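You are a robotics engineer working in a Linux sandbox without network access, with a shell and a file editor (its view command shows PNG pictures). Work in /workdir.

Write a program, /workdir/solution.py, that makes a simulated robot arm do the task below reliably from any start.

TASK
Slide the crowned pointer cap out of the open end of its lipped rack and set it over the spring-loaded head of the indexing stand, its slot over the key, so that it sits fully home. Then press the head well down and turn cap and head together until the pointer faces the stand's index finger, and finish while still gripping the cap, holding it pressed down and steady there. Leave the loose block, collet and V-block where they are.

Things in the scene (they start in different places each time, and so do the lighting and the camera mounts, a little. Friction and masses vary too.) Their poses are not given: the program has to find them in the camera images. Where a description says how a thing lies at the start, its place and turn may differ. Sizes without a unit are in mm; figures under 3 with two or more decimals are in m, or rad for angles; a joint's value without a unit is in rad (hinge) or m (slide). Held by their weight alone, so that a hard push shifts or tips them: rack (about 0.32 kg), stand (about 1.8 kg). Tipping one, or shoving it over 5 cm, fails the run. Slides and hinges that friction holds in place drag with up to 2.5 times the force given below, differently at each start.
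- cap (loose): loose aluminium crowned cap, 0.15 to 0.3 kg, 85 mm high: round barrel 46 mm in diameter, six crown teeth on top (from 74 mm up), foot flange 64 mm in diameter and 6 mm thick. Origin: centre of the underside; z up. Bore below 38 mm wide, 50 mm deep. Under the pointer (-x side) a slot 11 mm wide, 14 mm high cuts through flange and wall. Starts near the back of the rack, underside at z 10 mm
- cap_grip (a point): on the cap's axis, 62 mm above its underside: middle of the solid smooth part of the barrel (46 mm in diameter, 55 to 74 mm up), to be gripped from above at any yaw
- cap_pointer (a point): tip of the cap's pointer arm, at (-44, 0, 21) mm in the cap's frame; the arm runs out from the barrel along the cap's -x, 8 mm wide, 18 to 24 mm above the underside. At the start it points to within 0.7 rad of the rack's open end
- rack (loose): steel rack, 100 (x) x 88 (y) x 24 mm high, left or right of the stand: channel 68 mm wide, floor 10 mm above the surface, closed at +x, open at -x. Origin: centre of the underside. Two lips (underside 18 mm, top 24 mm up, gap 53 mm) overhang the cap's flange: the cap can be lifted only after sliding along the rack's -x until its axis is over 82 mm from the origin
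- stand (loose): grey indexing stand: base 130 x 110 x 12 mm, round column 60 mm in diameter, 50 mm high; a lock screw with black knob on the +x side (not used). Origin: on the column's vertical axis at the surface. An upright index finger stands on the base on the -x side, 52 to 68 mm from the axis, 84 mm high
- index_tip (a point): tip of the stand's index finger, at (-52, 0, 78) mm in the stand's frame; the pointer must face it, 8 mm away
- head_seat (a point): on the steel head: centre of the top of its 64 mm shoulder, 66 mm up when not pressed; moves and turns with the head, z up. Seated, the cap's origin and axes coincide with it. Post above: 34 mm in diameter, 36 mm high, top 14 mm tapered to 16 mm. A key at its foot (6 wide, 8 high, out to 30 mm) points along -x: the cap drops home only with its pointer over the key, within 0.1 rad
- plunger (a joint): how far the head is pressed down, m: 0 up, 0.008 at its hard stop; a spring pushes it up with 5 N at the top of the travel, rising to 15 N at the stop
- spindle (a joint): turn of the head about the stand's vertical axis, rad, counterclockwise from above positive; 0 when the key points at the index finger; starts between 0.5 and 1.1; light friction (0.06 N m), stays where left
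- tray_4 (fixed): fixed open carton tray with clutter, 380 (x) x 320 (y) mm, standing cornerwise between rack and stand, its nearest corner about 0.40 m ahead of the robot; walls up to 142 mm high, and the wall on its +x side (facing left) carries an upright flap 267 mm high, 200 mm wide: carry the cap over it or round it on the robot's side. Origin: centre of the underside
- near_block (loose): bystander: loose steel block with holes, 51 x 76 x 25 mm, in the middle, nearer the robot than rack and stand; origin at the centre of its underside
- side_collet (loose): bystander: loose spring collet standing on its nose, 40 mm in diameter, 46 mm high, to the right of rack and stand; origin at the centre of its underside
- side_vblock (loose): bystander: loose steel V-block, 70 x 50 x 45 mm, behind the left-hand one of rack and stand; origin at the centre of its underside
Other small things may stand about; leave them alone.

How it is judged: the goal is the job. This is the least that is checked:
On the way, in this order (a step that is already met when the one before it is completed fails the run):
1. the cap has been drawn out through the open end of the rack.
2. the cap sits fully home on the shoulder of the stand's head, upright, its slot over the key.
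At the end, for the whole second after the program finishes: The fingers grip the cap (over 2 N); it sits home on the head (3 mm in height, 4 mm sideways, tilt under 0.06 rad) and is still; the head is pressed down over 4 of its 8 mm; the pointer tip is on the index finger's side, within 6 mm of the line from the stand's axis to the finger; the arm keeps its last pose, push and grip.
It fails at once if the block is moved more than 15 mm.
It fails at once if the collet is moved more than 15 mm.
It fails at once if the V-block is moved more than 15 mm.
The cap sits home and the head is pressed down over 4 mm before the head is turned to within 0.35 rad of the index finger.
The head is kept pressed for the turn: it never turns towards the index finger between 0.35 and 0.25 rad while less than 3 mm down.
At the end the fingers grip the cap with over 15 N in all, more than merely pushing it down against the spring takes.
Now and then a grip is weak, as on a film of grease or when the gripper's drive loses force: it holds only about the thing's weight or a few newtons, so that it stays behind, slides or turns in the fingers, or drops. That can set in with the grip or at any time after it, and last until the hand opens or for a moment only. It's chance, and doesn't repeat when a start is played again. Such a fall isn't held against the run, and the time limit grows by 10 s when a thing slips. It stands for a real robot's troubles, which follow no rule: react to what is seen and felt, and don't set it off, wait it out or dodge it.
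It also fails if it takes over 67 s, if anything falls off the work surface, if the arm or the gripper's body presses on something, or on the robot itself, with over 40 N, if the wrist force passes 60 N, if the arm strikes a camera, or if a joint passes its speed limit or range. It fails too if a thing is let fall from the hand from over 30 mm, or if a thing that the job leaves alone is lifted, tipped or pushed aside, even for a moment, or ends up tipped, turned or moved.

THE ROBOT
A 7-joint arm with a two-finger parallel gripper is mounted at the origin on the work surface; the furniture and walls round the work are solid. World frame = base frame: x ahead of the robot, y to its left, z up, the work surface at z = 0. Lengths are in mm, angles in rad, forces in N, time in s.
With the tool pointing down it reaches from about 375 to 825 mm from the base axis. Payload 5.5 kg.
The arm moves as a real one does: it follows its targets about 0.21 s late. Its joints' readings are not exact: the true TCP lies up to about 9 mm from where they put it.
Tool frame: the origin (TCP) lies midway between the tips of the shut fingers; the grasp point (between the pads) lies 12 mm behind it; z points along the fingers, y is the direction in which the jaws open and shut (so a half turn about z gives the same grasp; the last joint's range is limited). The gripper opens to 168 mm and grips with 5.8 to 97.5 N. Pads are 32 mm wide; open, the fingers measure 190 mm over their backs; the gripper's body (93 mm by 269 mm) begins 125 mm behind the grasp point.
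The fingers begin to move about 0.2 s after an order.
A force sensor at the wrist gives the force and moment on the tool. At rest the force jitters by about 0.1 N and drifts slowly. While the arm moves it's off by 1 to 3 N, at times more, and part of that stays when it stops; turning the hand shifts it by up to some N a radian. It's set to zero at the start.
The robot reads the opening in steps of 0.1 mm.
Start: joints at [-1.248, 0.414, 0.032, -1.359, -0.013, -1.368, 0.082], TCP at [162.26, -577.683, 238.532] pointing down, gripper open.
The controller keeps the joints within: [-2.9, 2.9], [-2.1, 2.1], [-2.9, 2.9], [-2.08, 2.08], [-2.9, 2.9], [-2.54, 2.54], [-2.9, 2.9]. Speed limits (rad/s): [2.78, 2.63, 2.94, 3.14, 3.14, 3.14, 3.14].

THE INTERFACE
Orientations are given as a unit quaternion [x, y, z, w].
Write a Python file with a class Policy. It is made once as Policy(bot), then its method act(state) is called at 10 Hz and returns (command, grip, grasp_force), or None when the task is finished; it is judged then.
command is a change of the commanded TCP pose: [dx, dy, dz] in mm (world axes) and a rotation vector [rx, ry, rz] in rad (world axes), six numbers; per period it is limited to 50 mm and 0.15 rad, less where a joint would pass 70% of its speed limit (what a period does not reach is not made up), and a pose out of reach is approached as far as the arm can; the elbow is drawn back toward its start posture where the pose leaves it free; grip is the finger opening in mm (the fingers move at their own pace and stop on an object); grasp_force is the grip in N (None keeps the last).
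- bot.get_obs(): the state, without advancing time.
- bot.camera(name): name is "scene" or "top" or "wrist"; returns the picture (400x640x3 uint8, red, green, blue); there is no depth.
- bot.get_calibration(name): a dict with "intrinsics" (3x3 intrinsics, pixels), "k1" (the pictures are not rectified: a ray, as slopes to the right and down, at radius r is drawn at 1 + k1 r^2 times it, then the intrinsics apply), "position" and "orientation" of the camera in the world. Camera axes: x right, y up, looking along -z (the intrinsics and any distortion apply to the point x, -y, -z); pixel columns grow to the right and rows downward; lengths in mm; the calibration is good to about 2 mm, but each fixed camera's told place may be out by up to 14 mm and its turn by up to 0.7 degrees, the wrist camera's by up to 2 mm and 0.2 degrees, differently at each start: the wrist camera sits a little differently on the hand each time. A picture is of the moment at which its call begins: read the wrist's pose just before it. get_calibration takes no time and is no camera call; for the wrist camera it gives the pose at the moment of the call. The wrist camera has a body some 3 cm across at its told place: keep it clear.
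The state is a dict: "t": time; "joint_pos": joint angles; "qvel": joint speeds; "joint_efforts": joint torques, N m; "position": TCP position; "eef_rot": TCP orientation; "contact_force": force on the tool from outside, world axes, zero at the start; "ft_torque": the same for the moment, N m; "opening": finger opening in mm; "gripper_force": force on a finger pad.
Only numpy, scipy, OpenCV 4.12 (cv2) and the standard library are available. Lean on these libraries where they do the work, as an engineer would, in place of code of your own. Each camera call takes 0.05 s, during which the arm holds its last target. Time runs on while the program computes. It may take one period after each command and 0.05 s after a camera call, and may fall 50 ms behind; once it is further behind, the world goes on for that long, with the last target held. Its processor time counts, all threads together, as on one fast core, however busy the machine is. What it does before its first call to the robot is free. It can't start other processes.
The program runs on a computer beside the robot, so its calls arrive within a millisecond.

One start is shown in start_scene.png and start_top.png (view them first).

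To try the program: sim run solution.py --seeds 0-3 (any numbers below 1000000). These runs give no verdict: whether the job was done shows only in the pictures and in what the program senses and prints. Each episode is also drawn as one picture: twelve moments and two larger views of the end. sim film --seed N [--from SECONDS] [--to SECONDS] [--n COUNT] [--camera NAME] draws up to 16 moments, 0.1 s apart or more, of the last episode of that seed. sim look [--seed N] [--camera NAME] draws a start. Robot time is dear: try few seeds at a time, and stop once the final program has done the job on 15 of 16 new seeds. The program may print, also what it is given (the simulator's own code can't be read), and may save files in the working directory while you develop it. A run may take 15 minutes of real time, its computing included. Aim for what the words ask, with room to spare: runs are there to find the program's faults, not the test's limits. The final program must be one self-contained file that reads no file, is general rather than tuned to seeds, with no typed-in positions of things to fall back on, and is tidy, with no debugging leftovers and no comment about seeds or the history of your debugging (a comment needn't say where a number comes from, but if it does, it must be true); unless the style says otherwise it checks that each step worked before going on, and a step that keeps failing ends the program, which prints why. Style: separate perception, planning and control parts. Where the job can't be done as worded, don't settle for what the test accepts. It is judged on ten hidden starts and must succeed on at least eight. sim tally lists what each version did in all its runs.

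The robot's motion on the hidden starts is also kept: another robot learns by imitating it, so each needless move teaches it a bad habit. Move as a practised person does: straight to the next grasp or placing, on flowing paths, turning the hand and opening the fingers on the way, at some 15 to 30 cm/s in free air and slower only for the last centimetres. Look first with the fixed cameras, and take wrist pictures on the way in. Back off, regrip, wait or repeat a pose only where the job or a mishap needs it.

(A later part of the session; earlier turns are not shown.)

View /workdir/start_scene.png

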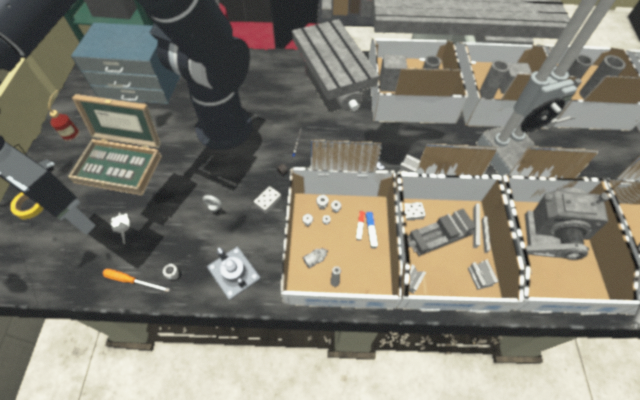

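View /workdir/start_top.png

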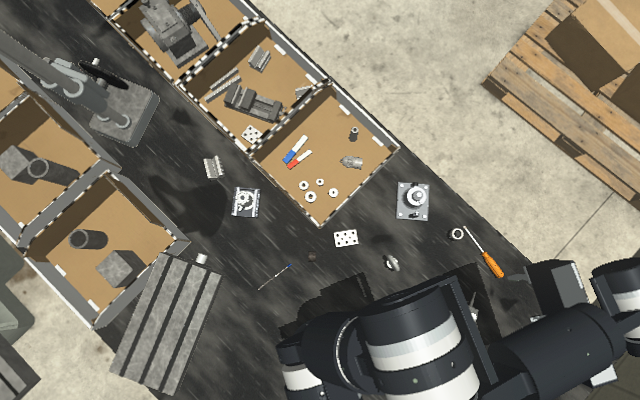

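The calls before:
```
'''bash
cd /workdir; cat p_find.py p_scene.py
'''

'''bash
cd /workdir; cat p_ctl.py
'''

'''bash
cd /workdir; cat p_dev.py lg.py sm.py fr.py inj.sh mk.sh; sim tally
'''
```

```text


class Failure(Exception):
    """The job cannot be carried on."""


def plan_view(view, height, cell):
    """The picture laid out on a level plane over the arm's reach, and each cell's place in the world."""
    xs, ys = np.arange(0.0, 900.0, cell), np.arange(-700.0, 700.0, cell)
    places = np.stack(np.meshgrid(xs, ys, [height], indexing="ij"), axis=-1)[:, :, 0]
    return cv2.remap(view.image, view.project(places).astype(np.float32), None, cv2.INTER_LINEAR), places


def bright_patches(view):
    """Places of the light, compact patches within the arm's reach."""
    cell = 4.0
    image, places = plan_view(view, 20.0, cell)
    radius = np.hypot(places[..., 0], places[..., 1])
    light = np.sqrt(image.min(axis=2).astype(np.float32))
    response = cv2.blur(light, (23, 23)) - cv2.blur(light, (45, 45))
    peaks = (response == cv2.dilate(response, np.ones((15, 15)))) & (radius > 375) & (radius < 825)
    return places[peaks][np.argsort(-response[peaks])[:8]]


def locate(view, model, places, height, yaws, reach, step):
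    """The best fit of a model standing at the given height near one of the places, and its score."""
    trials = [search_shift(view, model, np.r_[place[:2], height, yaw], reach, step)
              for place in places for yaw in yaws]
    pose, score = max(trials, key=lambda trial: trial[1])
    fit = fit_pose(view, model, pose, [6, 6, 0.01, 0.15], reaches=(2.0, 1.5, 1.5))
    return (fit.pose, score) if fit else (pose, 0.0)


def survey(view):
    """Poses of tray, stand, rack and cap in the overhead picture."""
    ahead = [np.array([400.0, 0.0])]
    tray, tray_score = locate(view, TRAY, ahead, 0.0, np.pi / 4 + np.array([-0.04, 0, 0.04]), 60, 4)
    places = [p for p in bright_patches(view) if not (to_local(tray, p) * [1, -1, 0] >= 0).all()]
    yaws = np.arange(-1.2, 1.21, 0.15)
    stand, stand_score = locate(view, STAND, places, 0.0, yaws, 20, 4)
    places = [p for p in places if np.linalg.norm(p[:2] - stand[:2]) > 100]
    rack, rack_score = locate(view, RACK, places, 0.0, yaws, 16, 4)
    cap, cap_score = locate(view, CAP, [to_world(rack, [10, 0, 0])], RACK_FLOOR, [rack[3]], 8, 1)
    for name, score, least in (("tray", tray_score, 0.3), ("stand", stand_score, 0.4),
                               ("rack", rack_score, 0.35), ("cap", cap_score, 0.1)):
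        if score < least:
            raise Failure(f"the {name} is not to be found in the overhead picture")
    return tray, stand, rack, cap


def find_far_tray(view, tray):
    """Pose of the tray across the aisle, relative to the near one."""
    places = [to_world(tray, [x, y, 0.0]) for x in range(180, 421, 60) for y in range(280, 401, 60)]
    pose, score = locate(view, FAR_TRAY, places, 0.0, tray[3] + np.array([-0.015, 0.005, 0.025]), 30, 3)
    if score < 0.25:
        raise Failure("the far side of the aisle is not to be found in the overhead picture")
    return relative_to(tray, pose)


class Scene:
    """Where things are, as the arm's own readings place them: a Kalman filter over the wrist pictures.

    The overhead camera's error is common to all things, so the first one seen from the wrist corrects
    the others. The arm's error changes as it moves, so older pictures count for less.
    """

    MODELS = {"tray": TRAY, "stand": STAND, "rack": RACK, "cap": CAP}
    LEAST_SUPPORT = {"stand": 0.45, "rack": 0.5, "cap": 0.25}

    def __init__(self, overhead):
        self.state = np.concatenate(survey(overhead))
        self.far_tray = find_far_tray(overhead, self["tray"])
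        self.kinship = np.eye(len(self.MODELS))
        self.kinship[2:, 2:] = 1.0
        self.covariance = self.spread(common=[14, 14, 5, 0.01], own=[4, 4, 0.5, 0.04])
        self.doubt("cap", [2.0, 2.0, 0.1, 0.0])
        self.seen_at = dict.fromkeys(self.MODELS, -np.inf)
        self.last_hand = None
        self.held = None
        self.surface = self.seat = None
        spindles = np.arange(SPINDLE_RANGE[0] - 0.1, SPINDLE_RANGE[1] + 0.11, 0.025)
        self.key_vote = AngleVote(KEY, self["stand"][3] + spindles, 8.0)
        self.pointer_vote = AngleVote(POINTER, self["rack"][3] + np.arange(-0.84, 0.85, 0.03), 20.0)
        overhead.obstacles = self.obstacles(None)
        self.vote_on_pointer(overhead, self["cap"][:3], 0.6)

    def index(self, name):
        first = 4 * list(self.MODELS).index(name)
        return slice(first, first + 4)

    def __getitem__(self, name):
        return self.state[self.index(name)].copy()

    def spread(self, common, own):
        """Covariance of an error common to all things plus one of each place; rack and cap share theirs."""
        return (np.kron(np.ones_like(self.kinship), np.diag(np.square(common)))
                + np.kron(self.kinship, np.diag(np.square(own))))

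    def doubt(self, name, sigma):
        self.covariance[self.index(name), self.index(name)] += np.diag(np.square(sigma))

    def furniture(self):
        return keep_outs(self["tray"], self.far_tray)

    def cap_pose(self, state):
        """Of the cap, loose or held; its yaw is kept within half a turn of the key's."""
        pose = self["cap"] if self.held is None else compose(hand_pose(state), self.held.pose)
        middle = self["stand"][3] + np.mean(SPINDLE_RANGE)
        return np.r_[pose[:3], middle + wrap(pose[3] - middle)]

    def obstacles(self, state):
        poses = {name: self[name] for name in self.MODELS} | {"cap": self.cap_pose(state)}
        return [(self.MODELS[name].solid, pose) for name, pose in poses.items()]

    def vote_on_pointer(self, view, position, weight):
        self.pointer_vote.add(view, position, weight)
        self.state[self.index("cap")][3] = self.pointer_vote.best()

    def observe(self, view):
        hand = hand_pose(view.state)
        if self.last_hand is not None:
            drift = 0.1 + 0.02 * np.linalg.norm(hand[:3] - self.last_hand[:3])
            drift += 3.0 * abs(wrap(hand[3] - self.last_hand[3]))
            step = drift * np.array([1, 1, 0.6, 0.001])
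            self.covariance += self.spread(common=step, own=0.7 * step)
            self.doubt("cap", [0.2, 0.2, 0.0, 0.0])
        self.last_hand = hand
        for name in ("stand", "rack", "cap"):
            view.obstacles = self.obstacles(view.state)
            if name == "cap" and self.held is not None:
                self.held.observe(view, hand)
            elif np.linalg.norm(self[name][:2] - view.eye[:2]) < 380:
                self.track(name, view)

    def track(self, name, view):
        model, pose, part = self.MODELS[name], self[name], self.index(name)
        reach = np.clip(3 * np.sqrt(np.diag(self.covariance)[part][:2].max()), 5.0, 45.0)
        if name == "cap":
            fit = fit_cap(view, pose, reach)
        else:
            start, _ = search_shift(view, model, pose, reach, max(1.5, reach / 16))
            fit = fit_pose(view, model, start, [5, 5, 6, 0.1])
        if fit is None or fit.support < self.LEAST_SUPPORT[name]:
            return
        off_axis = np.linalg.norm(pose[:2] - view.eye[:2]) / 150
        noise = 2 * fit.covariance + np.diag(np.square([0.3 + off_axis, 0.3 + off_axis, 1 + 3 * off_axis, 0.005]))
        if name == "cap":
            noise += np.diag([0.0, 0.0, 1e3, 1e3])
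        surprise, weight = fit.pose - pose, np.linalg.inv(self.covariance[part, part] + noise)
        if surprise @ weight @ surprise > 30:
            self.doubt(name, [1.5, 1.5, 0.0, 0.01])
            return
        gain = self.covariance[:, part] @ weight
        self.state += gain @ surprise
        self.covariance -= gain @ self.covariance[part]
        self.seen_at[name] = view.state["t"]
        if name == "stand" and np.linalg.norm(self.cap_pose(view.state)[:3] - pose[:3] - [0, 0, SEAT_HEIGHT]) > 45:
            self.key_vote.add(view, fit.pose[:3])
        if name == "cap":
            self.vote_on_pointer(view, fit.pose[:3], view.pixels_per_mm(pose[:3]))

    def support_height(self, place):
        """Of whatever would carry the cap, standing at the place."""
        x, y, _ = to_local(self["rack"], place[:3])
        surface = self["rack"][2] if self.surface is None else self.surface
        if abs(x) < 50 and abs(y) < 15:
            return surface + RACK_FLOOR
        return self.seat if np.linalg.norm(place[:2] - self["stand"][:2]) < 12 else surface

    def take_cap(self, state):
        """From the first grip on, heights are reckoned from the rack's: the pictures' scale is less sure."""
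        if self.surface is None:
            self.surface = self["rack"][2]
            self.seat = self.surface + SEAT_HEIGHT
        cap = self["cap"]
        cap[2] = self.support_height(cap)
        self.held = HeldCap(relative_to(hand_pose(state), cap))

    def put_cap(self, pose, yaw_range):
        """Takes up tracking the cap as a loose thing again, from the given pose."""
        self.held = None
        self.kinship = np.eye(len(self.MODELS))
        part = self.index("cap")
        self.state[part] = pose
        self.covariance[part] = self.covariance[:, part] = 0.0
        self.doubt("cap", [4.0, 4.0, 0.5, 0.1])
        self.pointer_vote = AngleVote(POINTER, pose[3] + np.arange(-yaw_range, yaw_range, 0.03), 20.0)


class HeldCap:
    """The cap's pose in the hand, followed by the dark disc and the teeth of its crown."""

    def __init__(self, pose):
        self.pose = pose
        self.gripped_at = None
        self.sliding = False
        self.unseen = 0

    def slide(self):
        """How far it has moved in the fingers since it was gripped."""
        return 0.0 if self.gripped_at is None else np.linalg.norm(self.pose[:3] - self.gripped_at[:3])

    def observe(self, view, hand):
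        expected = compose(hand, self.pose)
        start, score = search_shift(view, DISC, expected, 14.0, 0.7)
        self.unseen = 0 if score > 0.3 else self.unseen + 1
        if self.unseen:
            return
        moved = self.gripped_at is not None and np.linalg.norm(start[:2] - expected[:2]) > 1.1
        vote = AngleVote(TEETH, expected[3] + np.arange(-12, 13) * 0.04, 10.0)
        if moved or self.sliding:
            ray = to_world(start, DISC.edges[:, :3].mean(0)) - view.eye
            starts = [start + np.r_[ray * rise / ray[2], 0.0] for rise in np.arange(-18.0, 19.0, 6.0)]
            for place in starts:
                vote.add(view, place[:3])
            fits = [fit_pose(view, CAP, np.r_[place[:3], vote.best()], [3, 3, 4, 0.1]) for place in starts]
            fit = max(filter(None, fits), key=lambda fit: fit.support, default=None)
        else:
            vote.add(view, start[:3])
            fit = fit_pose(view, CAP, np.r_[start[:3], vote.best()], [2, 2, 0.01, 0.1], reaches=(2.0, 2.0))
        self.dbg = None if fit is None else (relative_to(hand, fit.pose), fit.support, score)
        if fit is None or fit.support < 0.25:
            return
        change = relative_to(hand, fit.pose) - self.pose
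        if moved or self.sliding or self.gripped_at is None:
            self.pose = self.pose + change * [1, 1, 1, 0.5]
        else:
            self.pose = self.pose + change * [0.05, 0.05, 0, 0.5 if abs(change[3]) > 0.08 else 0.15]
        self.sliding = moved
        if self.gripped_at is None:
            self.gripped_at = self.pose if np.linalg.norm(change[:2]) < 5 else self.pose - change


# ======================================================================================
# Planning
# ======================================================================================

GRIP_HEIGHT = 61.0
DRAW_TO = RACK_EXIT + 5.0
CARRY_HEIGHT = 232.0
CRUISE = 280.0
TURN_RATE = 0.9
SWING_RATE = 0.75  # of the wrist about the base
TWIST_RATE = 1.0  # of the hand about the wrist
LEAST_CLEARANCE = 8.0

SHOULDER = np.array([0.0, 0.0, 335.0])
WRIST_LENGTH = 432.0
LEAST_STRETCH = 462.0

# The gripper's body, the ends of the fingers' slides and the camera, from the grasp point.
HAND_HULL = np.vstack([outline(rectangle(-47, 47, -135, 135, 125), 25)[:, :3],
                       rectangle(-47, 47, -135, 135, 125), rectangle(-47, 47, -135, 135, 180),
                       rectangle(-16, 16, -113, 113, 105), [[88, 16, 208]]])


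def hand_points(poses, points):
    """World places of points on the hand, for an array of hand poses."""
    poses = poses[..., None, :]
    c, s = np.cos(poses[..., 4]), np.sin(poses[..., 4])
    x, y, z = points.T
    return to_world(poses, np.stack(np.broadcast_arrays(c * x - s * z, y, s * x + c * z), axis=-1))


def wrist_point(poses):
    return hand_points(poses, np.array([[0.0, 0.0, WRIST_LENGTH]]))[..., 0, :]


def keep_outs(tray, far_tray):
    """Furniture tall enough to meet the hand, each a quarter of the plane: (pose, side of its y axis, height).

    The flaps are taken to run on along their rows of trays. A slotted table stands before the far row.
    """
    far_tray = compose(tray, far_tray)
    return [(compose(tray, np.array([FLAP_SPAN[0], FLAP_BULGE, 0, 0])), -1, FLAP_TOP),
            (compose(far_tray, np.array([FLAP_SPAN[0] - 5, -FLAP_BULGE, 0, 0])), 1, FLAP_TOP),
            (compose(far_tray, np.array([-180, -30, 0, 0.41])), 1, 170.0)]


def clearance_of(poses, furniture):
    """Least gap between the furniture and the hand at each of the poses; negative where they overlap."""
    points, least = hand_points(poses, HAND_HULL), np.inf
    for pose, side, height in furniture:
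        x, y, z = np.moveaxis(to_local(pose, points), -1, 0)
        gaps = np.stack([-x, -side * y, z - height])
        least = np.minimum(least, (np.linalg.norm(np.maximum(gaps, 0), axis=0) + np.minimum(gaps.max(0), 0)).min(-1))
    return least


def within_reach(pose):
    """The pose, raised if the elbow could not fold far enough for it."""
    offset = wrist_point(pose) - SHOULDER
    least = np.sqrt(max((LEAST_STRETCH + 16) ** 2 - offset[:2] @ offset[:2], 0.0))
    return pose + [0, 0, max(least - offset[2], 0.0), 0, 0]


def choose_grasp(cap_poses, outlooks, furniture, hand):
    """Yaw and lean with which the hand can take the cap through all its poses, the first being the present one.

    An outlook (turn of the cap by then, bearing, weight) asks for the camera to face the way the hand goes.
    """
    yaw, lean = (grid.ravel() for grid in np.meshgrid(np.arange(-48, 49) * 0.0625, np.arange(-7, 8) * 0.05))
    poses = np.zeros((len(yaw), len(cap_poses), 5))
    poses[..., :3] = cap_poses[:, :3] + [0, 0, GRIP_HEIGHT]
    poses[..., 3] = yaw[:, None] + cap_poses[:, 3] - cap_poses[0, 3]
    poses[..., 4] = lean[:, None]
    wrist = wrist_point(poses)
    clearance = clearance_of(poses, furniture).min(1)
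    slack = np.linalg.norm(wrist - SHOULDER, axis=-1).min(1) - LEAST_STRETCH
    twist = np.abs(poses[..., 3] - np.arctan2(wrist[..., 1], wrist[..., 0])).max(1)
    cost = (0.5 * np.abs(yaw - hand[3]) + 8 * np.abs(lean) + 8 * np.abs(lean - hand[4])
            + (np.maximum(40 - clearance, 0) / 22) ** 2 + (np.maximum(22 - clearance, 0) / 4) ** 2
            + (np.maximum(6 - slack, 0) / 4) ** 2 + (np.maximum(twist - 2.2, 0) / 0.15) ** 2)
    for cap_turn, bearing, weight in outlooks:
        cost += weight * np.maximum(np.abs(wrap(yaw + cap_turn - bearing)) - 1.6, 0)
    best = np.argmin(cost)
    return yaw[best], lean[best], clearance[best]


def bearing_to(goal, start, tray):
    """The direction in which the hand arrives at the goal."""
    way = goal[:2] - [start, *gates(start, goal, tray)][-1][:2]
    return np.arctan2(way[1], way[0])


def gates(start, goal, tray):
    """Places to pass, in order, to get round the tray's corner; none if start and goal are on one side of it."""
    places = [to_world(tray, [-64, -22, 0]), to_world(tray, [28, 74, 0])]
    places = [np.r_[p[:2], CARRY_HEIGHT] for p in places if min(start[1], goal[1]) < p[1] < max(start[1], goal[1])]
    return places if start[1] < goal[1] else places[::-1]


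def spread_turn(start, places, goal):
    """Hand poses at the places between start and goal, turning evenly and early enough to look ahead."""
    track = np.array([start[:3], *places, goal[:3]])
    run = np.cumsum(np.linalg.norm(np.diff(track, axis=0), axis=1))
    return [within_reach(np.r_[p, start[3:] + (goal[3:] - start[3:]) * min(1.3 * r / run[-1], 1)])
            for p, r in zip(places, run)]


class Path:
    """A flowing move through waypoints: straight legs at given speeds, blended over time.

    It holds only the waypoints' weights over time, so the waypoints may be corrected on the way.
    """

    TICK = 0.01

    def __init__(self, waypoints, speeds, blend, turn_rate=TURN_RATE):
        legs = np.diff(waypoints, axis=0)
        samples = np.linspace(waypoints[:-1], waypoints[1:], 9)
        wrist = wrist_point(samples)
        swing = 8 * np.diff(np.arctan2(wrist[..., 1], wrist[..., 0]), axis=0)
        durations = self.TICK + np.max([np.linalg.norm(legs[:, :3], axis=1) / speeds,
                                        np.linalg.norm(legs[:, 3:], axis=1) / turn_rate,
                                        np.abs(swing).max(0) / SWING_RATE,
                                        np.abs(swing - legs[:, 3]).max(0) / TWIST_RATE], axis=0)
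        self.knots = blend / 2 + np.r_[0.0, np.cumsum(durations)]
        self.duration = self.knots[-1] + blend / 2
        times = np.arange(-blend / 2, self.duration + blend / 2 + 2 * self.TICK, self.TICK)
        window = np.hanning(round(blend / self.TICK) + 1)
        self.weights = np.array([np.convolve(np.interp(times, self.knots, unit), window / window.sum(), "valid")
                                 for unit in np.eye(len(waypoints))]).T

    def at(self, time, waypoints):
        return self.weights[-1 if time >= self.duration else int(time / self.TICK)] @ waypoints
```

```text


# ======================================================================================
# Control
# ======================================================================================

PERIOD = 0.15  # one command and one wrist picture
LAG = np.array([0.07, 0.17, 0.72, 0.04])  # the arm stands at about this blend of its last targets
OPEN = 88.0
GRIP_FORCE = 80.0
FIRM_GRIP = 20.0
FLOOR_HOLDS = -25.0  # along the rack: up to here the cap can be stopped and left standing on the floor
CAP_WEIGHT = 2.2
SPRING_PRELOAD = 3.7  # as felt at the wrist: the head's own weight takes a little of it
SPRING_RATE = 1.25
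PRESS_DEPTH = 6.0
TRIES = 5


class Mishap(Exception):
    """A step went wrong in a way that a fresh grip may mend."""


def tool_pose(pose):
    """TCP position and orientation for a hand pose."""
    rotation = Rotation.from_euler("ZYX", [pose[3], -pose[4], np.pi])
    return pose[:3] + rotation.apply([0.0, 0.0, PAD_DEPTH]), rotation


def beyond(vector, tolerance):
    """The part of the vector that exceeds the tolerance in length."""
    return vector * max(0.0, 1 - tolerance / (np.linalg.norm(vector) + 1e-9))


def raised(pose, height):
    return pose + [0, 0, height, 0, 0]


class Policy:
    """Runs the job as a script of steps, each yielding the hand's next target pose."""

    def __init__(self, bot):
        self.bot = bot
        self.script = self.job()
        self.scene = self.view = self.state = self.hand = self.target = self.picked_at = None
        self.targets = []
        self.astray = 0.0
        self.grip = OPEN
        self.forces = []
        self.free_force = 0.0
        self.drawn = self.home = False

    def act(self, state):
        try:
            if self.scene is None:
                self.scene = Scene(take_view(self.bot, "top"))
                self.target = np.r_[hand_pose(state), 0.0]
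                self.targets = [self.target] * len(LAG)
            self.sense()
            return self.command(next(self.script)), self.grip, GRIP_FORCE
        except StopIteration:
            return None
        except Failure as failure:
            print(f"Giving up: {failure}.")
            return None

    def sense(self):
        self.view = take_view(self.bot, "wrist")
        self.scene.observe(self.view)
        self.state = self.bot.get_obs()
        self.forces.append(self.state["contact_force"])
        self.hand = np.r_[hand_pose(self.state), self.target[4]]
        self.hand[3] = self.target[3] + wrap(self.hand[3] - self.target[3])

    def command(self, goal):
        """The step from the last target to the goal, plus some of any motion that the arm has lost."""
        step = goal - self.target
        last_position, last_rotation = tool_pose(self.target)
        position, rotation = tool_pose(LAG @ self.targets[-len(LAG):])
        recent = np.abs(self.targets[-1] - self.targets[-len(LAG)])
        shift = beyond(position - self.state["position"], 2.0 + 0.06 * np.linalg.norm(recent[:3]))
        twist = beyond((rotation * Rotation.from_quat(self.state["eef_rot"]).inv()).as_rotvec(),
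                       0.012 + 0.06 * recent[3:].sum())
        self.target = self.target + step / max(1.0, np.linalg.norm(step[:3]) / 46, np.linalg.norm(step[3:]) / 0.14)
        self.targets.append(self.target)
        position, rotation = tool_pose(self.target)
        self.astray = np.linalg.norm(shift)
        return np.r_[position - last_position + 0.25 * shift,
                     (rotation * last_rotation.inv()).as_rotvec() + 0.25 * twist]

    # ---- Moving and watching ----

    def follow(self, route, blend, until=lambda: False, closing_in=None):
        """Flows through the (pose, speed) waypoints that route() gives, corrected anew at each step.

        Returns True if until() cut the move short. With closing_in = (name, count), the last count legs
        are begun only with that thing in sight and the arm on its track.
        """
        start = self.target
        poses, speeds = zip(*route())
        waypoints = np.array([start, *poses])
        path = Path(waypoints, np.array(speeds), blend)
        time, delay = 0.0, 0.0
        name, count = closing_in or (None, 0)
        while time < path.duration - PERIOD / 2:
            if until():
                return True
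            if np.linalg.norm(self.forces[-1] - np.median(self.forces[-8:], axis=0)) > 30:
                raise Mishap("the hand ran into something")
            if name and 0 <= time - path.knots[-1 - count] < PERIOD and not (self.just_seen(name) and self.astray < 4):
                delay += PERIOD
                if delay > 2.5:
                    raise Mishap(f"the hand does not get the {name} in sight")
            else:
                time += PERIOD
            waypoints += 0.6 * (np.array([start, *[pose for pose, _ in route()]]) - waypoints)
            yield path.at(time, waypoints)
        return False

    def wait(self, steps):
        for _ in range(steps):
            yield self.target

    def cap(self):
        return self.scene.cap_pose(self.state)

    def cap_height(self):
        """Of the cap's underside above the shoulder of the head at rest."""
        return self.cap()[2] - self.scene.seat

    def in_rack(self):
        x, y, z = to_local(self.scene["rack"], self.cap()[:3])
        return -RACK_EXIT < x < 50 and abs(y) < 20 and z < 25

    def on_stand(self):
        return np.linalg.norm(self.cap()[:2] - self.scene["stand"][:2]) < 10 and self.cap_height() < 20

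    def just_seen(self, name):
        return self.state["t"] - self.scene.seen_at[name] < 0.5

    def push(self):
        return self.forces[-1][2] - self.free_force

    def head_depth(self):
        """How far the head is down, going by the push of its spring."""
        return np.clip((self.push() - SPRING_PRELOAD) / SPRING_RATE, 0.0, HEAD_TRAVEL)

    def holding(self):
        return self.scene.held is not None and self.scene.held.unseen < 2 and self.state["opening"] > BARREL - 6

    def check_grip(self, slide_limit=np.inf, firm=False):
        if not self.holding():
            raise Mishap("the cap has left the fingers")
        if self.scene.held.slide() > slide_limit:
            raise Mishap("the cap slides in the fingers")
        if firm and self.state["gripper_force"] < FIRM_GRIP:
            raise Mishap("the grip is weak")

    def hand_for(self, cap):
        """The hand pose that puts the held cap at the given pose."""
        yaw = self.hand[3] + cap[3] - self.cap()[3]
        return np.r_[cap[:3] - turn(self.scene.held.pose[:3], yaw), yaw, self.target[4]]

    def hand_over_seat(self, height, cap_yaw):
        return self.hand_for(np.r_[self.scene["stand"][:2], self.scene.seat + height, cap_yaw])

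    # ---- The job ----

    def job(self):
        for _ in range(TRIES):
            try:
                yield from self.pick()
                if not self.drawn or self.in_rack():
                    yield from self.draw_out()
                if not self.home:
                    yield from self.seat()
                    self.check_room_to_turn()
                for _ in range(3):
                    yield from self.press()
                    if (yield from self.turn_to_index()):
                        return
                    print("again")
                raise Mishap("the head does not stay down at the index")
            except Mishap as mishap:
                print(f"{self.state['t']:.1f} s: {mishap}.")
                yield from self.recover()
        raise Failure("too many mishaps")

    def plan_grasp(self):
        """Yaw and lean for the grip, and the room it leaves: for the whole job if one grip can do it all."""
        scene, start = self.scene, self.target
        cap, stand, tray = self.cap(), scene["stand"], scene["tray"]
        poses, outlooks, spindles = [cap], [], SPINDLE_RANGE
        if np.linalg.norm(start[:2] - cap[:2]) > 150:
            outlooks.append((0.0, bearing_to(cap, start, tray), 1.0))
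        if self.in_rack():
            poses.append(np.r_[to_world(scene["rack"], [-DRAW_TO, 0, RACK_FLOOR]), cap[3]])
        if self.home:
            spindles = [cap[3] - stand[3]]
        elif scene.key_vote.scores.max() > 0.5:
            spindles = [scene.key_vote.best() - stand[3]]
        elif not gates(start, cap, tray):
            outlooks.append((stand[3] + np.mean(spindles) - cap[3], bearing_to(stand, cap, tray), 4.0))

        def plan(angles):
            pressed = [stand + [0, 0, SEAT_HEIGHT - PRESS_DEPTH, angle] for angle in angles]
            return choose_grasp(np.array(poses + pressed), outlooks, scene.furniture(), start)

        whole = plan(np.linspace(max(spindles), 0, 4))
        return whole if self.home or whole[2] > LEAST_CLEARANCE + 2 else plan(spindles)

    def check_room_to_turn(self):
        yaws = np.linspace(self.cap()[3], self.scene["stand"][3], 6)
        poses = np.array([self.hand_over_seat(-PRESS_DEPTH, yaw) for yaw in yaws])
        room = clearance_of(poses, self.scene.furniture()).min()
        if room < LEAST_CLEARANCE - 2 and self.plan_grasp()[2] > room + 8:
            raise Mishap("this grip leaves no room for the turn")

    def pick(self):
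        scene, start = self.scene, self.target
        yaw, lean, clearance = self.plan_grasp()
        print('plan', np.round([yaw, lean, clearance], 2))
        passing = gates(start, scene["cap"], scene["tray"])
        offset = to_local(start[:4], scene["cap"][:3])
        astride = abs(offset[1]) < 12 and abs(offset[0]) < 50 and offset[2] > -CAP_HEIGHT - 40

        def route():
            grasp = np.r_[scene["cap"][:2], scene.support_height(scene["cap"]) + GRIP_HEIGHT, yaw, lean]
            if astride:
                return [(np.r_[grasp[:2], start[2:]], 100.0), (grasp, 100.0)]
            hover = within_reach(raised(grasp, 85))
            return [(pose, CRUISE) for pose in (*spread_turn(start, passing, hover), hover)] + [(grasp, 130.0)]

        yield from self.follow(route, 0.3 if astride else 0.7, closing_in=("cap", 1))
        for _ in range(4):
            if np.linalg.norm(self.hand[:3] - self.target[:3]) > 5:
                yield self.target
        self.grip = 0.0
        yield from self.wait(2)
        self.free_force = self.forces[-1][2] - CAP_WEIGHT
        for _ in range(4):
            yield self.target
            if self.state["gripper_force"] > FIRM_GRIP:
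                break
        scene.take_cap(self.state)
        self.picked_at = self.hand
        if abs(self.state["opening"] - BARREL) > 4:
            raise Mishap("the fingers did not close on the barrel")

    def draw_out(self):
        """Draws the cap along the channel, afloat between the floor and the lips."""
        scene, start, level = self.scene, self.target, self.hand[2]
        first = to_local(scene["rack"], self.cap()[:3])[0]

        def along(share, lift):
            place = to_world(scene["rack"], [first + share * (-DRAW_TO - first), 0, 0])
            return np.r_[self.hand_for(np.r_[place, self.cap()[3]])[:2], level + lift, start[3:]]

        def watch():
            scene.doubt("rack", [2.5, 2.5, 0.0, 0.02])
            self.check_grip(6.0, firm=to_local(scene["rack"], self.target[:3])[0] > FLOOR_HOLDS)

        # The arm sags a little as it sets off, and then recovers.
        yield from self.follow(lambda: [(along(0.0, 1.4), 15.0), (along(0.2, 1.4), 110.0),
                                        (along(0.45, 0.0), 110.0), (along(1.0, 0.0), 110.0)], 0.35, watch)
        for _ in range(12):
            watch()
            if to_local(scene["rack"], self.cap()[:3])[0] < -RACK_EXIT:
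                self.drawn = True
                self.check_grip(firm=True)
                return
            yield along(1.0, 0.0)
        raise Mishap("the cap does not come out of the rack")

    def seat(self):
        """Carries the cap to the stand and lowers it over the key, trying beside that if it comes to rest on top."""
        scene, start = self.scene, self.target
        passing = gates(start, scene["stand"], scene["tray"])
        key, rests, slid = scene.key_vote.best, {}, 0.0

        def carry():
            lifted, over = raised(start, 90), within_reach(self.hand_over_seat(75, key()))
            return [(lifted, 220.0)] + [(pose, CRUISE) for pose in (*spread_turn(lifted, passing, over), over)]

        def lower(yaw):
            return [(self.hand_over_seat(height, yaw), speed)
                    for height, speed in ((KEY_HEIGHT + 6, 90.0), (3, 18.0), (-7, 12.0))]

        def touched():
            nonlocal slid
            if self.cap_height() > KEY_HEIGHT + 5 or not self.on_stand():
                self.check_grip(firm=np.linalg.norm(self.hand[:3] - start[:3]) < 25)
                self.free_force = np.median(self.forces[-4:], axis=0)[2]
                slid = scene.held.slide()
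                return False
            self.check_grip(slid + 5.0)
            return self.push() > SPRING_PRELOAD - 1

        landed = yield from self.follow(lambda: carry() + lower(key()), 0.7, touched, ("stand", 3))
        yaw = key()
        spread = yaw + 0.14 * np.array([1, -1, 2, -2, 3, -3, 4, -4])
        others = [a for a in spread if SPINDLE_RANGE[0] - 0.1 < a - scene["stand"][3] < SPINDLE_RANGE[1] + 0.1]
        while landed:
            rests[yaw] = rest = self.cap_height() + self.head_depth()
            if rest < max(KEY_HEIGHT / 2 + 0.3, max(rests.values()) - 5):
                scene.seat += rest
                self.home = True
                return
            print(f"{self.state['t']:.1f} s: the cap rests on the key.")
            if min(rests.values()) < rest - 5:
                yaw = min(rests, key=rests.get)
            elif others:
                yaw = others.pop(0)
            else:
                raise Failure("the cap does not go over the key")
            yield raised(self.hand, 3.0)
            clear = self.hand_over_seat(KEY_HEIGHT + 8, self.cap()[3])
            yield from self.follow(lambda: [(clear, 50.0), (self.hand_over_seat(KEY_HEIGHT + 8, yaw), 50.0)], 0.3)
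            landed = yield from self.follow(lambda: lower(yaw), 0.3, touched)
        raise Mishap("the head's spring is not felt")

    def pressing(self, yaw, depth, gain):
        """The next target at the given yaw of the hand: on the stand's axis, steering the head to the depth."""
        under_way = LAG @ np.array(self.targets[-len(LAG):])[:, 2] - self.target[2]
        rise = np.clip(gain * (self.head_depth() + under_way - depth), -1.8, 1.0) + 0.5 * (self.push() > 20)
        place = self.scene["stand"][:3] - turn(self.scene.held.pose[:3], yaw)
        return np.r_[place[:2], self.target[2] + rise, yaw, self.target[4]]

    def press(self):
        """Presses the head most of the way down, short of its hard stop."""
        slid, floor = self.scene.held.slide(), self.hand[2] - self.cap_height() - HEAD_TRAVEL - 1.5
        for _ in range(20):
            self.check_grip(slid + 4.0, firm=True)
            if self.head_depth() > PRESS_DEPTH - 1.2:
                return
            if self.hand[2] < floor:
                raise Mishap("the fingers slide down the cap")
            yield self.pressing(self.target[3], PRESS_DEPTH - 0.4, 0.6)
        raise Mishap("the head does not go down")

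    def turn_to_index(self):
        """Turns the pressed cap until its pointer faces the index finger. False if the head comes up on the way."""
        start, slid, steady = self.target, self.scene.held.slide(), 0

        def index_yaw():
            return self.hand_over_seat(0.0, self.scene["stand"][3])[3]

        path = Path(np.array([start, np.r_[start[:3], index_yaw(), start[4]]]), CRUISE, 0.5,
                    turn_rate=0.75 - abs(start[4]))
        for time in np.arange(PERIOD, path.duration + 3.0, PERIOD):
            self.check_grip(slid + 4.0, firm=True)
            if self.head_depth() < 3.8:
                yield np.r_[self.target[:3], self.hand[3], start[4]]
                return False
            pointing = time > path.duration and abs(self.cap()[3] - self.scene["stand"][3]) < 0.04
            steady = steady + 1 if pointing and 5.0 < self.head_depth() < 7.0 else 0
            if steady == 3:
                return True
            yaw = path.at(time, np.array([start[3], index_yaw()]))
            yield self.target if steady else self.pressing(yaw, PRESS_DEPTH, 0.35)
        return False

    # ---- Mishaps ----

    def recover(self):
        """Stops, lets go of the cap where it can stand, and finds it again for a fresh grip."""
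        scene = self.scene
        if self.on_stand() and self.holding():
            self.home = self.home or self.cap_height() < KEY_HEIGHT / 2 + 1
            yield raised(self.hand, self.head_depth())
        elif self.holding():
            yield from self.set_down()
        else:
            self.home = False
        self.grip = OPEN
        pose = self.cap()
        pose[2] = scene.support_height(pose)
        yield from self.wait(2)
        scene.put_cap(pose, 0.45)
        yield from self.wait(2)
        if scene.seen_at["cap"] < self.view.state["t"]:
            yield from self.find_cap()

    def set_down(self):
        """Leaves the cap on the rack's floor, or else takes it just outside the rack and lowers it to the surface."""
        scene, place = self.scene, self.hand_for(self.cap())
        if self.in_rack() and to_local(scene["rack"], self.target[:3])[0] > FLOOR_HOLDS - 17:
            return
        if not self.drawn:
            outside = np.r_[to_world(scene["rack"], [-DRAW_TO - 2, 0, 0]), self.cap()[3]]
            yield from self.follow(lambda: [(np.r_[self.hand_for(outside)[:2], self.target[2:]], 80.0)], 0.3,
                                   lambda: not self.holding())
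            place, self.drawn = self.target, True
        place = np.r_[place[:2], self.hand[2] - self.cap()[2] + scene.surface + 3.5, place[3:]]
        if np.linalg.norm(self.hand[:2] - self.picked_at[:2]) > 130:
            raise Failure("there is nowhere to put the cap down")
        yield from self.follow(lambda: [(raised(place, 6), 120.0), (place, 30.0)], 0.3)

    def find_cap(self):
        look = within_reach(np.r_[self.target[:2], CARRY_HEIGHT, self.target[3:]])
        yield from self.follow(lambda: [(look, 200.0)], 0.5)
        yield from self.wait(8)
        import pickle; pickle.dump([(self.bot.camera(n), self.bot.get_calibration(n)) for n in ("top", "scene", "wrist")] + [self.state, self.scene.state], open("d/lost%d.pkl" % (self.hand[1] % 1 * 1e5), "wb"))
        raise Failure("the cap is lost")
```

```text

import pickle as _pk, time as _time
_P=Policy
class Policy(_P):
    def __init__(s,bot):
        super().__init__(bot); s._log=[]; s._top=None
    def act(s,st):
        if s._top is None: s._top=s.bot.get_calibration('top')
        t=_time.process_time()
        try: r=super().act(st)
        except Exception:
            import traceback; traceback.print_exc(); print(traceback.format_exc()); r=None
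        sc=s.scene
        if sc is not None:
            h=sc.held
            fr=s.script; names=[]
            while fr is not None and getattr(fr,'gi_frame',None) is not None: names.append(fr.gi_code.co_name); fr=fr.gi_yieldfrom
            s._log.append(dict(st=s.state,vst=s.view.state,img=s.view.image,cal=s.bot.get_calibration('wrist'),eye=s.view.eye,axes=s.view.axes,x=sc.state.copy(),sig=np.sqrt(np.diag(sc.covariance)),target=s.target.copy(),hand=s.hand.copy(),note=getattr(s,'note','') or '/'.join(names[1:]),cpu=_time.process_time()-t,key=sc.key_vote.best(),ks=sc.key_vote.scores.copy(),held=None if h is None else {k:(v.copy() if hasattr(v,'copy') else v) for k,v in vars(h).items() if isinstance(v,(np.ndarray,tuple,float,int,bool,np.bool_,type(None)))},seen=dict(sc.seen_at),grip=s.grip))
            n='d/r%d.pkl'%round(abs(s._top['position'][0]*100))
            e=s._log[-1];e['img']=cv2.imencode('.jpg',cv2.cvtColor(e['img'][:295],cv2.COLOR_RGB2GRAY),[1,98])[1]
            if len(s._log)==1: print('log',n)
            with open(n,'wb' if len(s._log)==1 else 'ab') as f: _pk.dump(e,f)
        return r
import sys,pickle
from solution import *
from u import save
np.set_printoptions(precision=2,suppress=True,linewidth=250)
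src=open('t1.py').read();exec(src[src.index('def draw'):src.index("if __name__")])
def L(n):
    o=[];f=open(f'd/r{n}.pkl','rb')
    while True:
        try: e=pickle.load(f)
        except EOFError: return o
        o+=e if isinstance(e,list) else [e]
def V(e):
    v=View(cv2.imdecode(e['img'],1),e['cal']);v.eye,v.axes,v.state=e['eye'],e['axes'],e['vst'];return v

def f(a,n=1): return ' '.join(('%.*f'%(n if i!=3 else 2,v)) for i,v in enumerate(a))
if __name__=='__main__':
    log=L(sys.argv[1]);a,b=(float(sys.argv[2]),float(sys.argv[3])) if len(sys.argv)>2 else (0,99)
    for i,e in enumerate(log):
        st=e['st'];x=e['x'];h=e['held'];t=e['vst']['t']
        if not a<=st['t']<=b: continue
        o='%d %.2f %s h %s |e %s |F %s |o%.1f g%.0f'%(i,st['t'],e['note'][:9],f(e['hand'][:4]),f(e['target'][:3]-e['hand'][:3]),f(st['contact_force']),st['opening'],st['gripper_force'])
        if e['seen']['stand']==t:o+=' |S %s k%.2f'%(f(x[4:8]),e['key']-x[7])
        if e['seen']['rack']==t:o+=' |R '+f(x[8:12])
        if e['seen']['cap']==t:o+=' |C '+f(x[12:16])
        if h:
            o+=' |H '+f(h['pose'])+(' SL' if h.get('sliding') else '')+(' UNSEEN' if h['unseen'] else '')
            if h.get('dbg'):o+=' (%s s%.2f)'%(f(h['dbg'][0]),h['dbg'][1])
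            if e['note'].startswith('draw'):o+=' in '+f(to_local(x[8:12],compose(e['hand'][:4],h['pose'])[:3]))
        print(o)
from lg import *
w=[]
for n in sys.argv[1:]:
    log=L(n);ph=lambda p:[e for e in log if e['note'].startswith(p)]
    seen=lambda k:[e for e in log if e['seen'][k]==e['vst']['t']]
    o=n
    d=ph('draw')
    if d:
        a=d[0];after=[e for e in seen('rack') if e['st']['t']>d[-1]['st']['t']][:3]
        ex=min(to_local(e['x'][8:12],compose(e['hand'][:4],e['held']['pose'])[:3])[0] for e in log if e['held'] and e['hand'][2]<a['hand'][2]+4)
        o+=' rackmove %.1f exit %.1f dz[%.1f %.1f] Fd %.0f'%(np.linalg.norm(after[-1]['x'][8:10]-a['x'][8:10]) if after else -1,ex,min(e['hand'][2] for e in d)-a['hand'][2],max(e['hand'][2] for e in d)-a['hand'][2],max(np.linalg.norm(e['st']['contact_force']-a['st']['contact_force']) for e in d))
        o+=' capviews %d H0 %s Hend %s'%(len(seen('cap')),f(a['held']['pose']),f(log[-1]['held']['pose']) if log[-1]['held'] else '')
    p=ph('press');t=ph('turn')
    if p:
        i=[k for k,e in enumerate(log) if e is p[0]][0];e=log[i];b=log[i-1]
        o+=' rest %.1f'%(b['held']['pose'][2]-e['held']['pose'][2])
        o+=' key %.2f ks %.1f'%(e['key']-e['x'][7],e['ks'].max())
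        z=np.median([q['st']['contact_force'][2] for q in log[i-7:i-2]])
        if t:F=np.array([q['st']['contact_force'][2]-z for q in t+log[-1:]]);o+=' push[%.1f %.1f] end %.1f'%(F.min(),F.max(),F[-1])
    cl=[clearance_of(e['hand'],keep_outs(e['x'][:4],np.array([290,338,0,0]))) for e in log]
    o+=' clr %.0f q4 %.2f q7 %.1f ming %.0f slid %.1f cpu %d'%(min(cl),min(e['st']['joint_pos'][3] for e in log),max(abs(e['st']['joint_pos'][6]) for e in log),min([e['st']['gripper_force'] for e in log if e['held']] or [0]),max([np.linalg.norm(e['held']['pose'][:3]-e['held']['gripped_at'][:3]) for e in log if e['held'] and e['held'].get('gripped_at') is not None] or [0]),1e3*max(e['cpu'] for e in log[1:]))
    print(o)
    kk=[(b['ks'].max()-a['ks'].max(),i+1) for i,(a,b) in enumerate(zip(log,log[1:]))];e=log[max(kk)[1]];v=V(e);x=e['x']
    S=fit_pose(v,STAND,x[4:8],[5,5,6,.1]);S=S.pose if S else x[4:8]
    w.append(draw(v,[(KEY,np.r_[S[:3],log[-1]['key']])],S[:3]+[0,0,70],45,n,n=300))
    e=seen('cap')[len(seen('cap'))//3];v=V(e);x=e['x'];v.obstacles=[(RACK.solid,x[8:12])]
    w.append(draw(v,[(RACK,x[8:12]),(POINTER,np.r_[x[12:15],seen('cap')[-1]['x'][15]])],x[12:15]+[0,0,40],70,n=300))
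    e=log[-1];v=V(e);w.append(draw(v,[(STAND,e['x'][4:8])],e['hand'][:3]-[0,0,30],75,n=300))
grid(w,6,'a.png')
from lg import *
log=L(sys.argv[1]);w=[]
for i in map(int,sys.argv[2].split(',')):
    e=log[i];v=V(e);x=e['x'];h=e['held'];hand=hand_pose(e['vst'])
    C=x[12:16] if h is None else compose(hand,h['pose'])
    v.obstacles=[(TRAY.solid,x[:4]),(STAND.solid,x[4:8]),(RACK.solid,x[8:12]),(CAP.solid,C)]
    r=float(sys.argv[3]) if len(sys.argv)>3 else 90
    w.append(draw(v,[(RACK,x[8:12]),(CAP,C),(STAND,x[4:8]),(KEY,np.r_[x[4:7],e['key']])] if len(sys.argv)<5 else [],hand[:3]-[0,0,r/3],r,txt='%d %.2f'%(i,e['st']['t'])))
grid(w,4,'a.png')
inj () 
{ 
    ( cat dev.py;
    sed "s/COND/$1/;s/DUR/$2/;s/GRIP,/$3,/;s/FORCE/$4/" inj.py ) > devi.py
}
cat p_geom.py p_perc.py p_find.py p_scene.py p_ctl.py > solution.py; cat solution.py p_dev.py > dev.py
versions 1-3: 13 runs
version 4, dev.py: 1 runs, on seeds 0; peak wrist force 51 N, highest fall 0 mm, largest shift of a thing to be left alone 0 mm
version 5, dev.py: 1 runs, on seeds 1; peak wrist force 44 N, highest fall 3 mm, largest shift of a thing to be left alone 0 mm
version 6, dev.py: 2 runs, on seeds 1-2; peak wrist force 13 N, highest fall 0 mm, largest shift of a thing to be left alone 0 mm
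version 7, dev.py: 6 runs, on seeds 3-8; peak wrist force 21 N, highest fall 1 mm, largest shift of a thing to be left alone 0 mm
version 8, dev.py: 2 runs, on seeds 4-5; peak wrist force 11 N, highest fall 0 mm, largest shift of a thing to be left alone 0 mm
version 9, devi.py: 1 runs, on seeds 0; peak wrist force 4 N, highest fall 71 mm, largest shift of a thing to be left alone 0 mm
version 10, devi.py: 1 runs, on seeds 1; peak wrist force 5 N, highest fall 146 mm, largest shift of a thing to be left alone 251 mm
version 11, devi.py: 1 runs, on seeds 2; peak wrist force 43 N, highest fall 0 mm, largest shift of a thing to be left alone 0 mm
version 12, dev.py: 8 runs, on seeds 2,9-15; peak wrist force 90 N, highest fall 5 mm, largest shift of a thing to be left alone 0 mm
version 13, dev.py: 2 runs, on seeds 10,15; peak wrist force 93 N, highest fall 5 mm, largest shift of a thing to be left alone 0 mm
version 14, dev.py: 6 runs, on seeds 10,15-19; peak wrist force 12 N, highest fall 0 mm, largest shift of a thing to be left alone 0 mm
version 15, dev.py: 8 runs, on seeds 10,15,20-25; peak wrist force 16 N, highest fall 0 mm, largest shift of a thing to be left alone 0 mm
The program as it stands hasn't run.
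```

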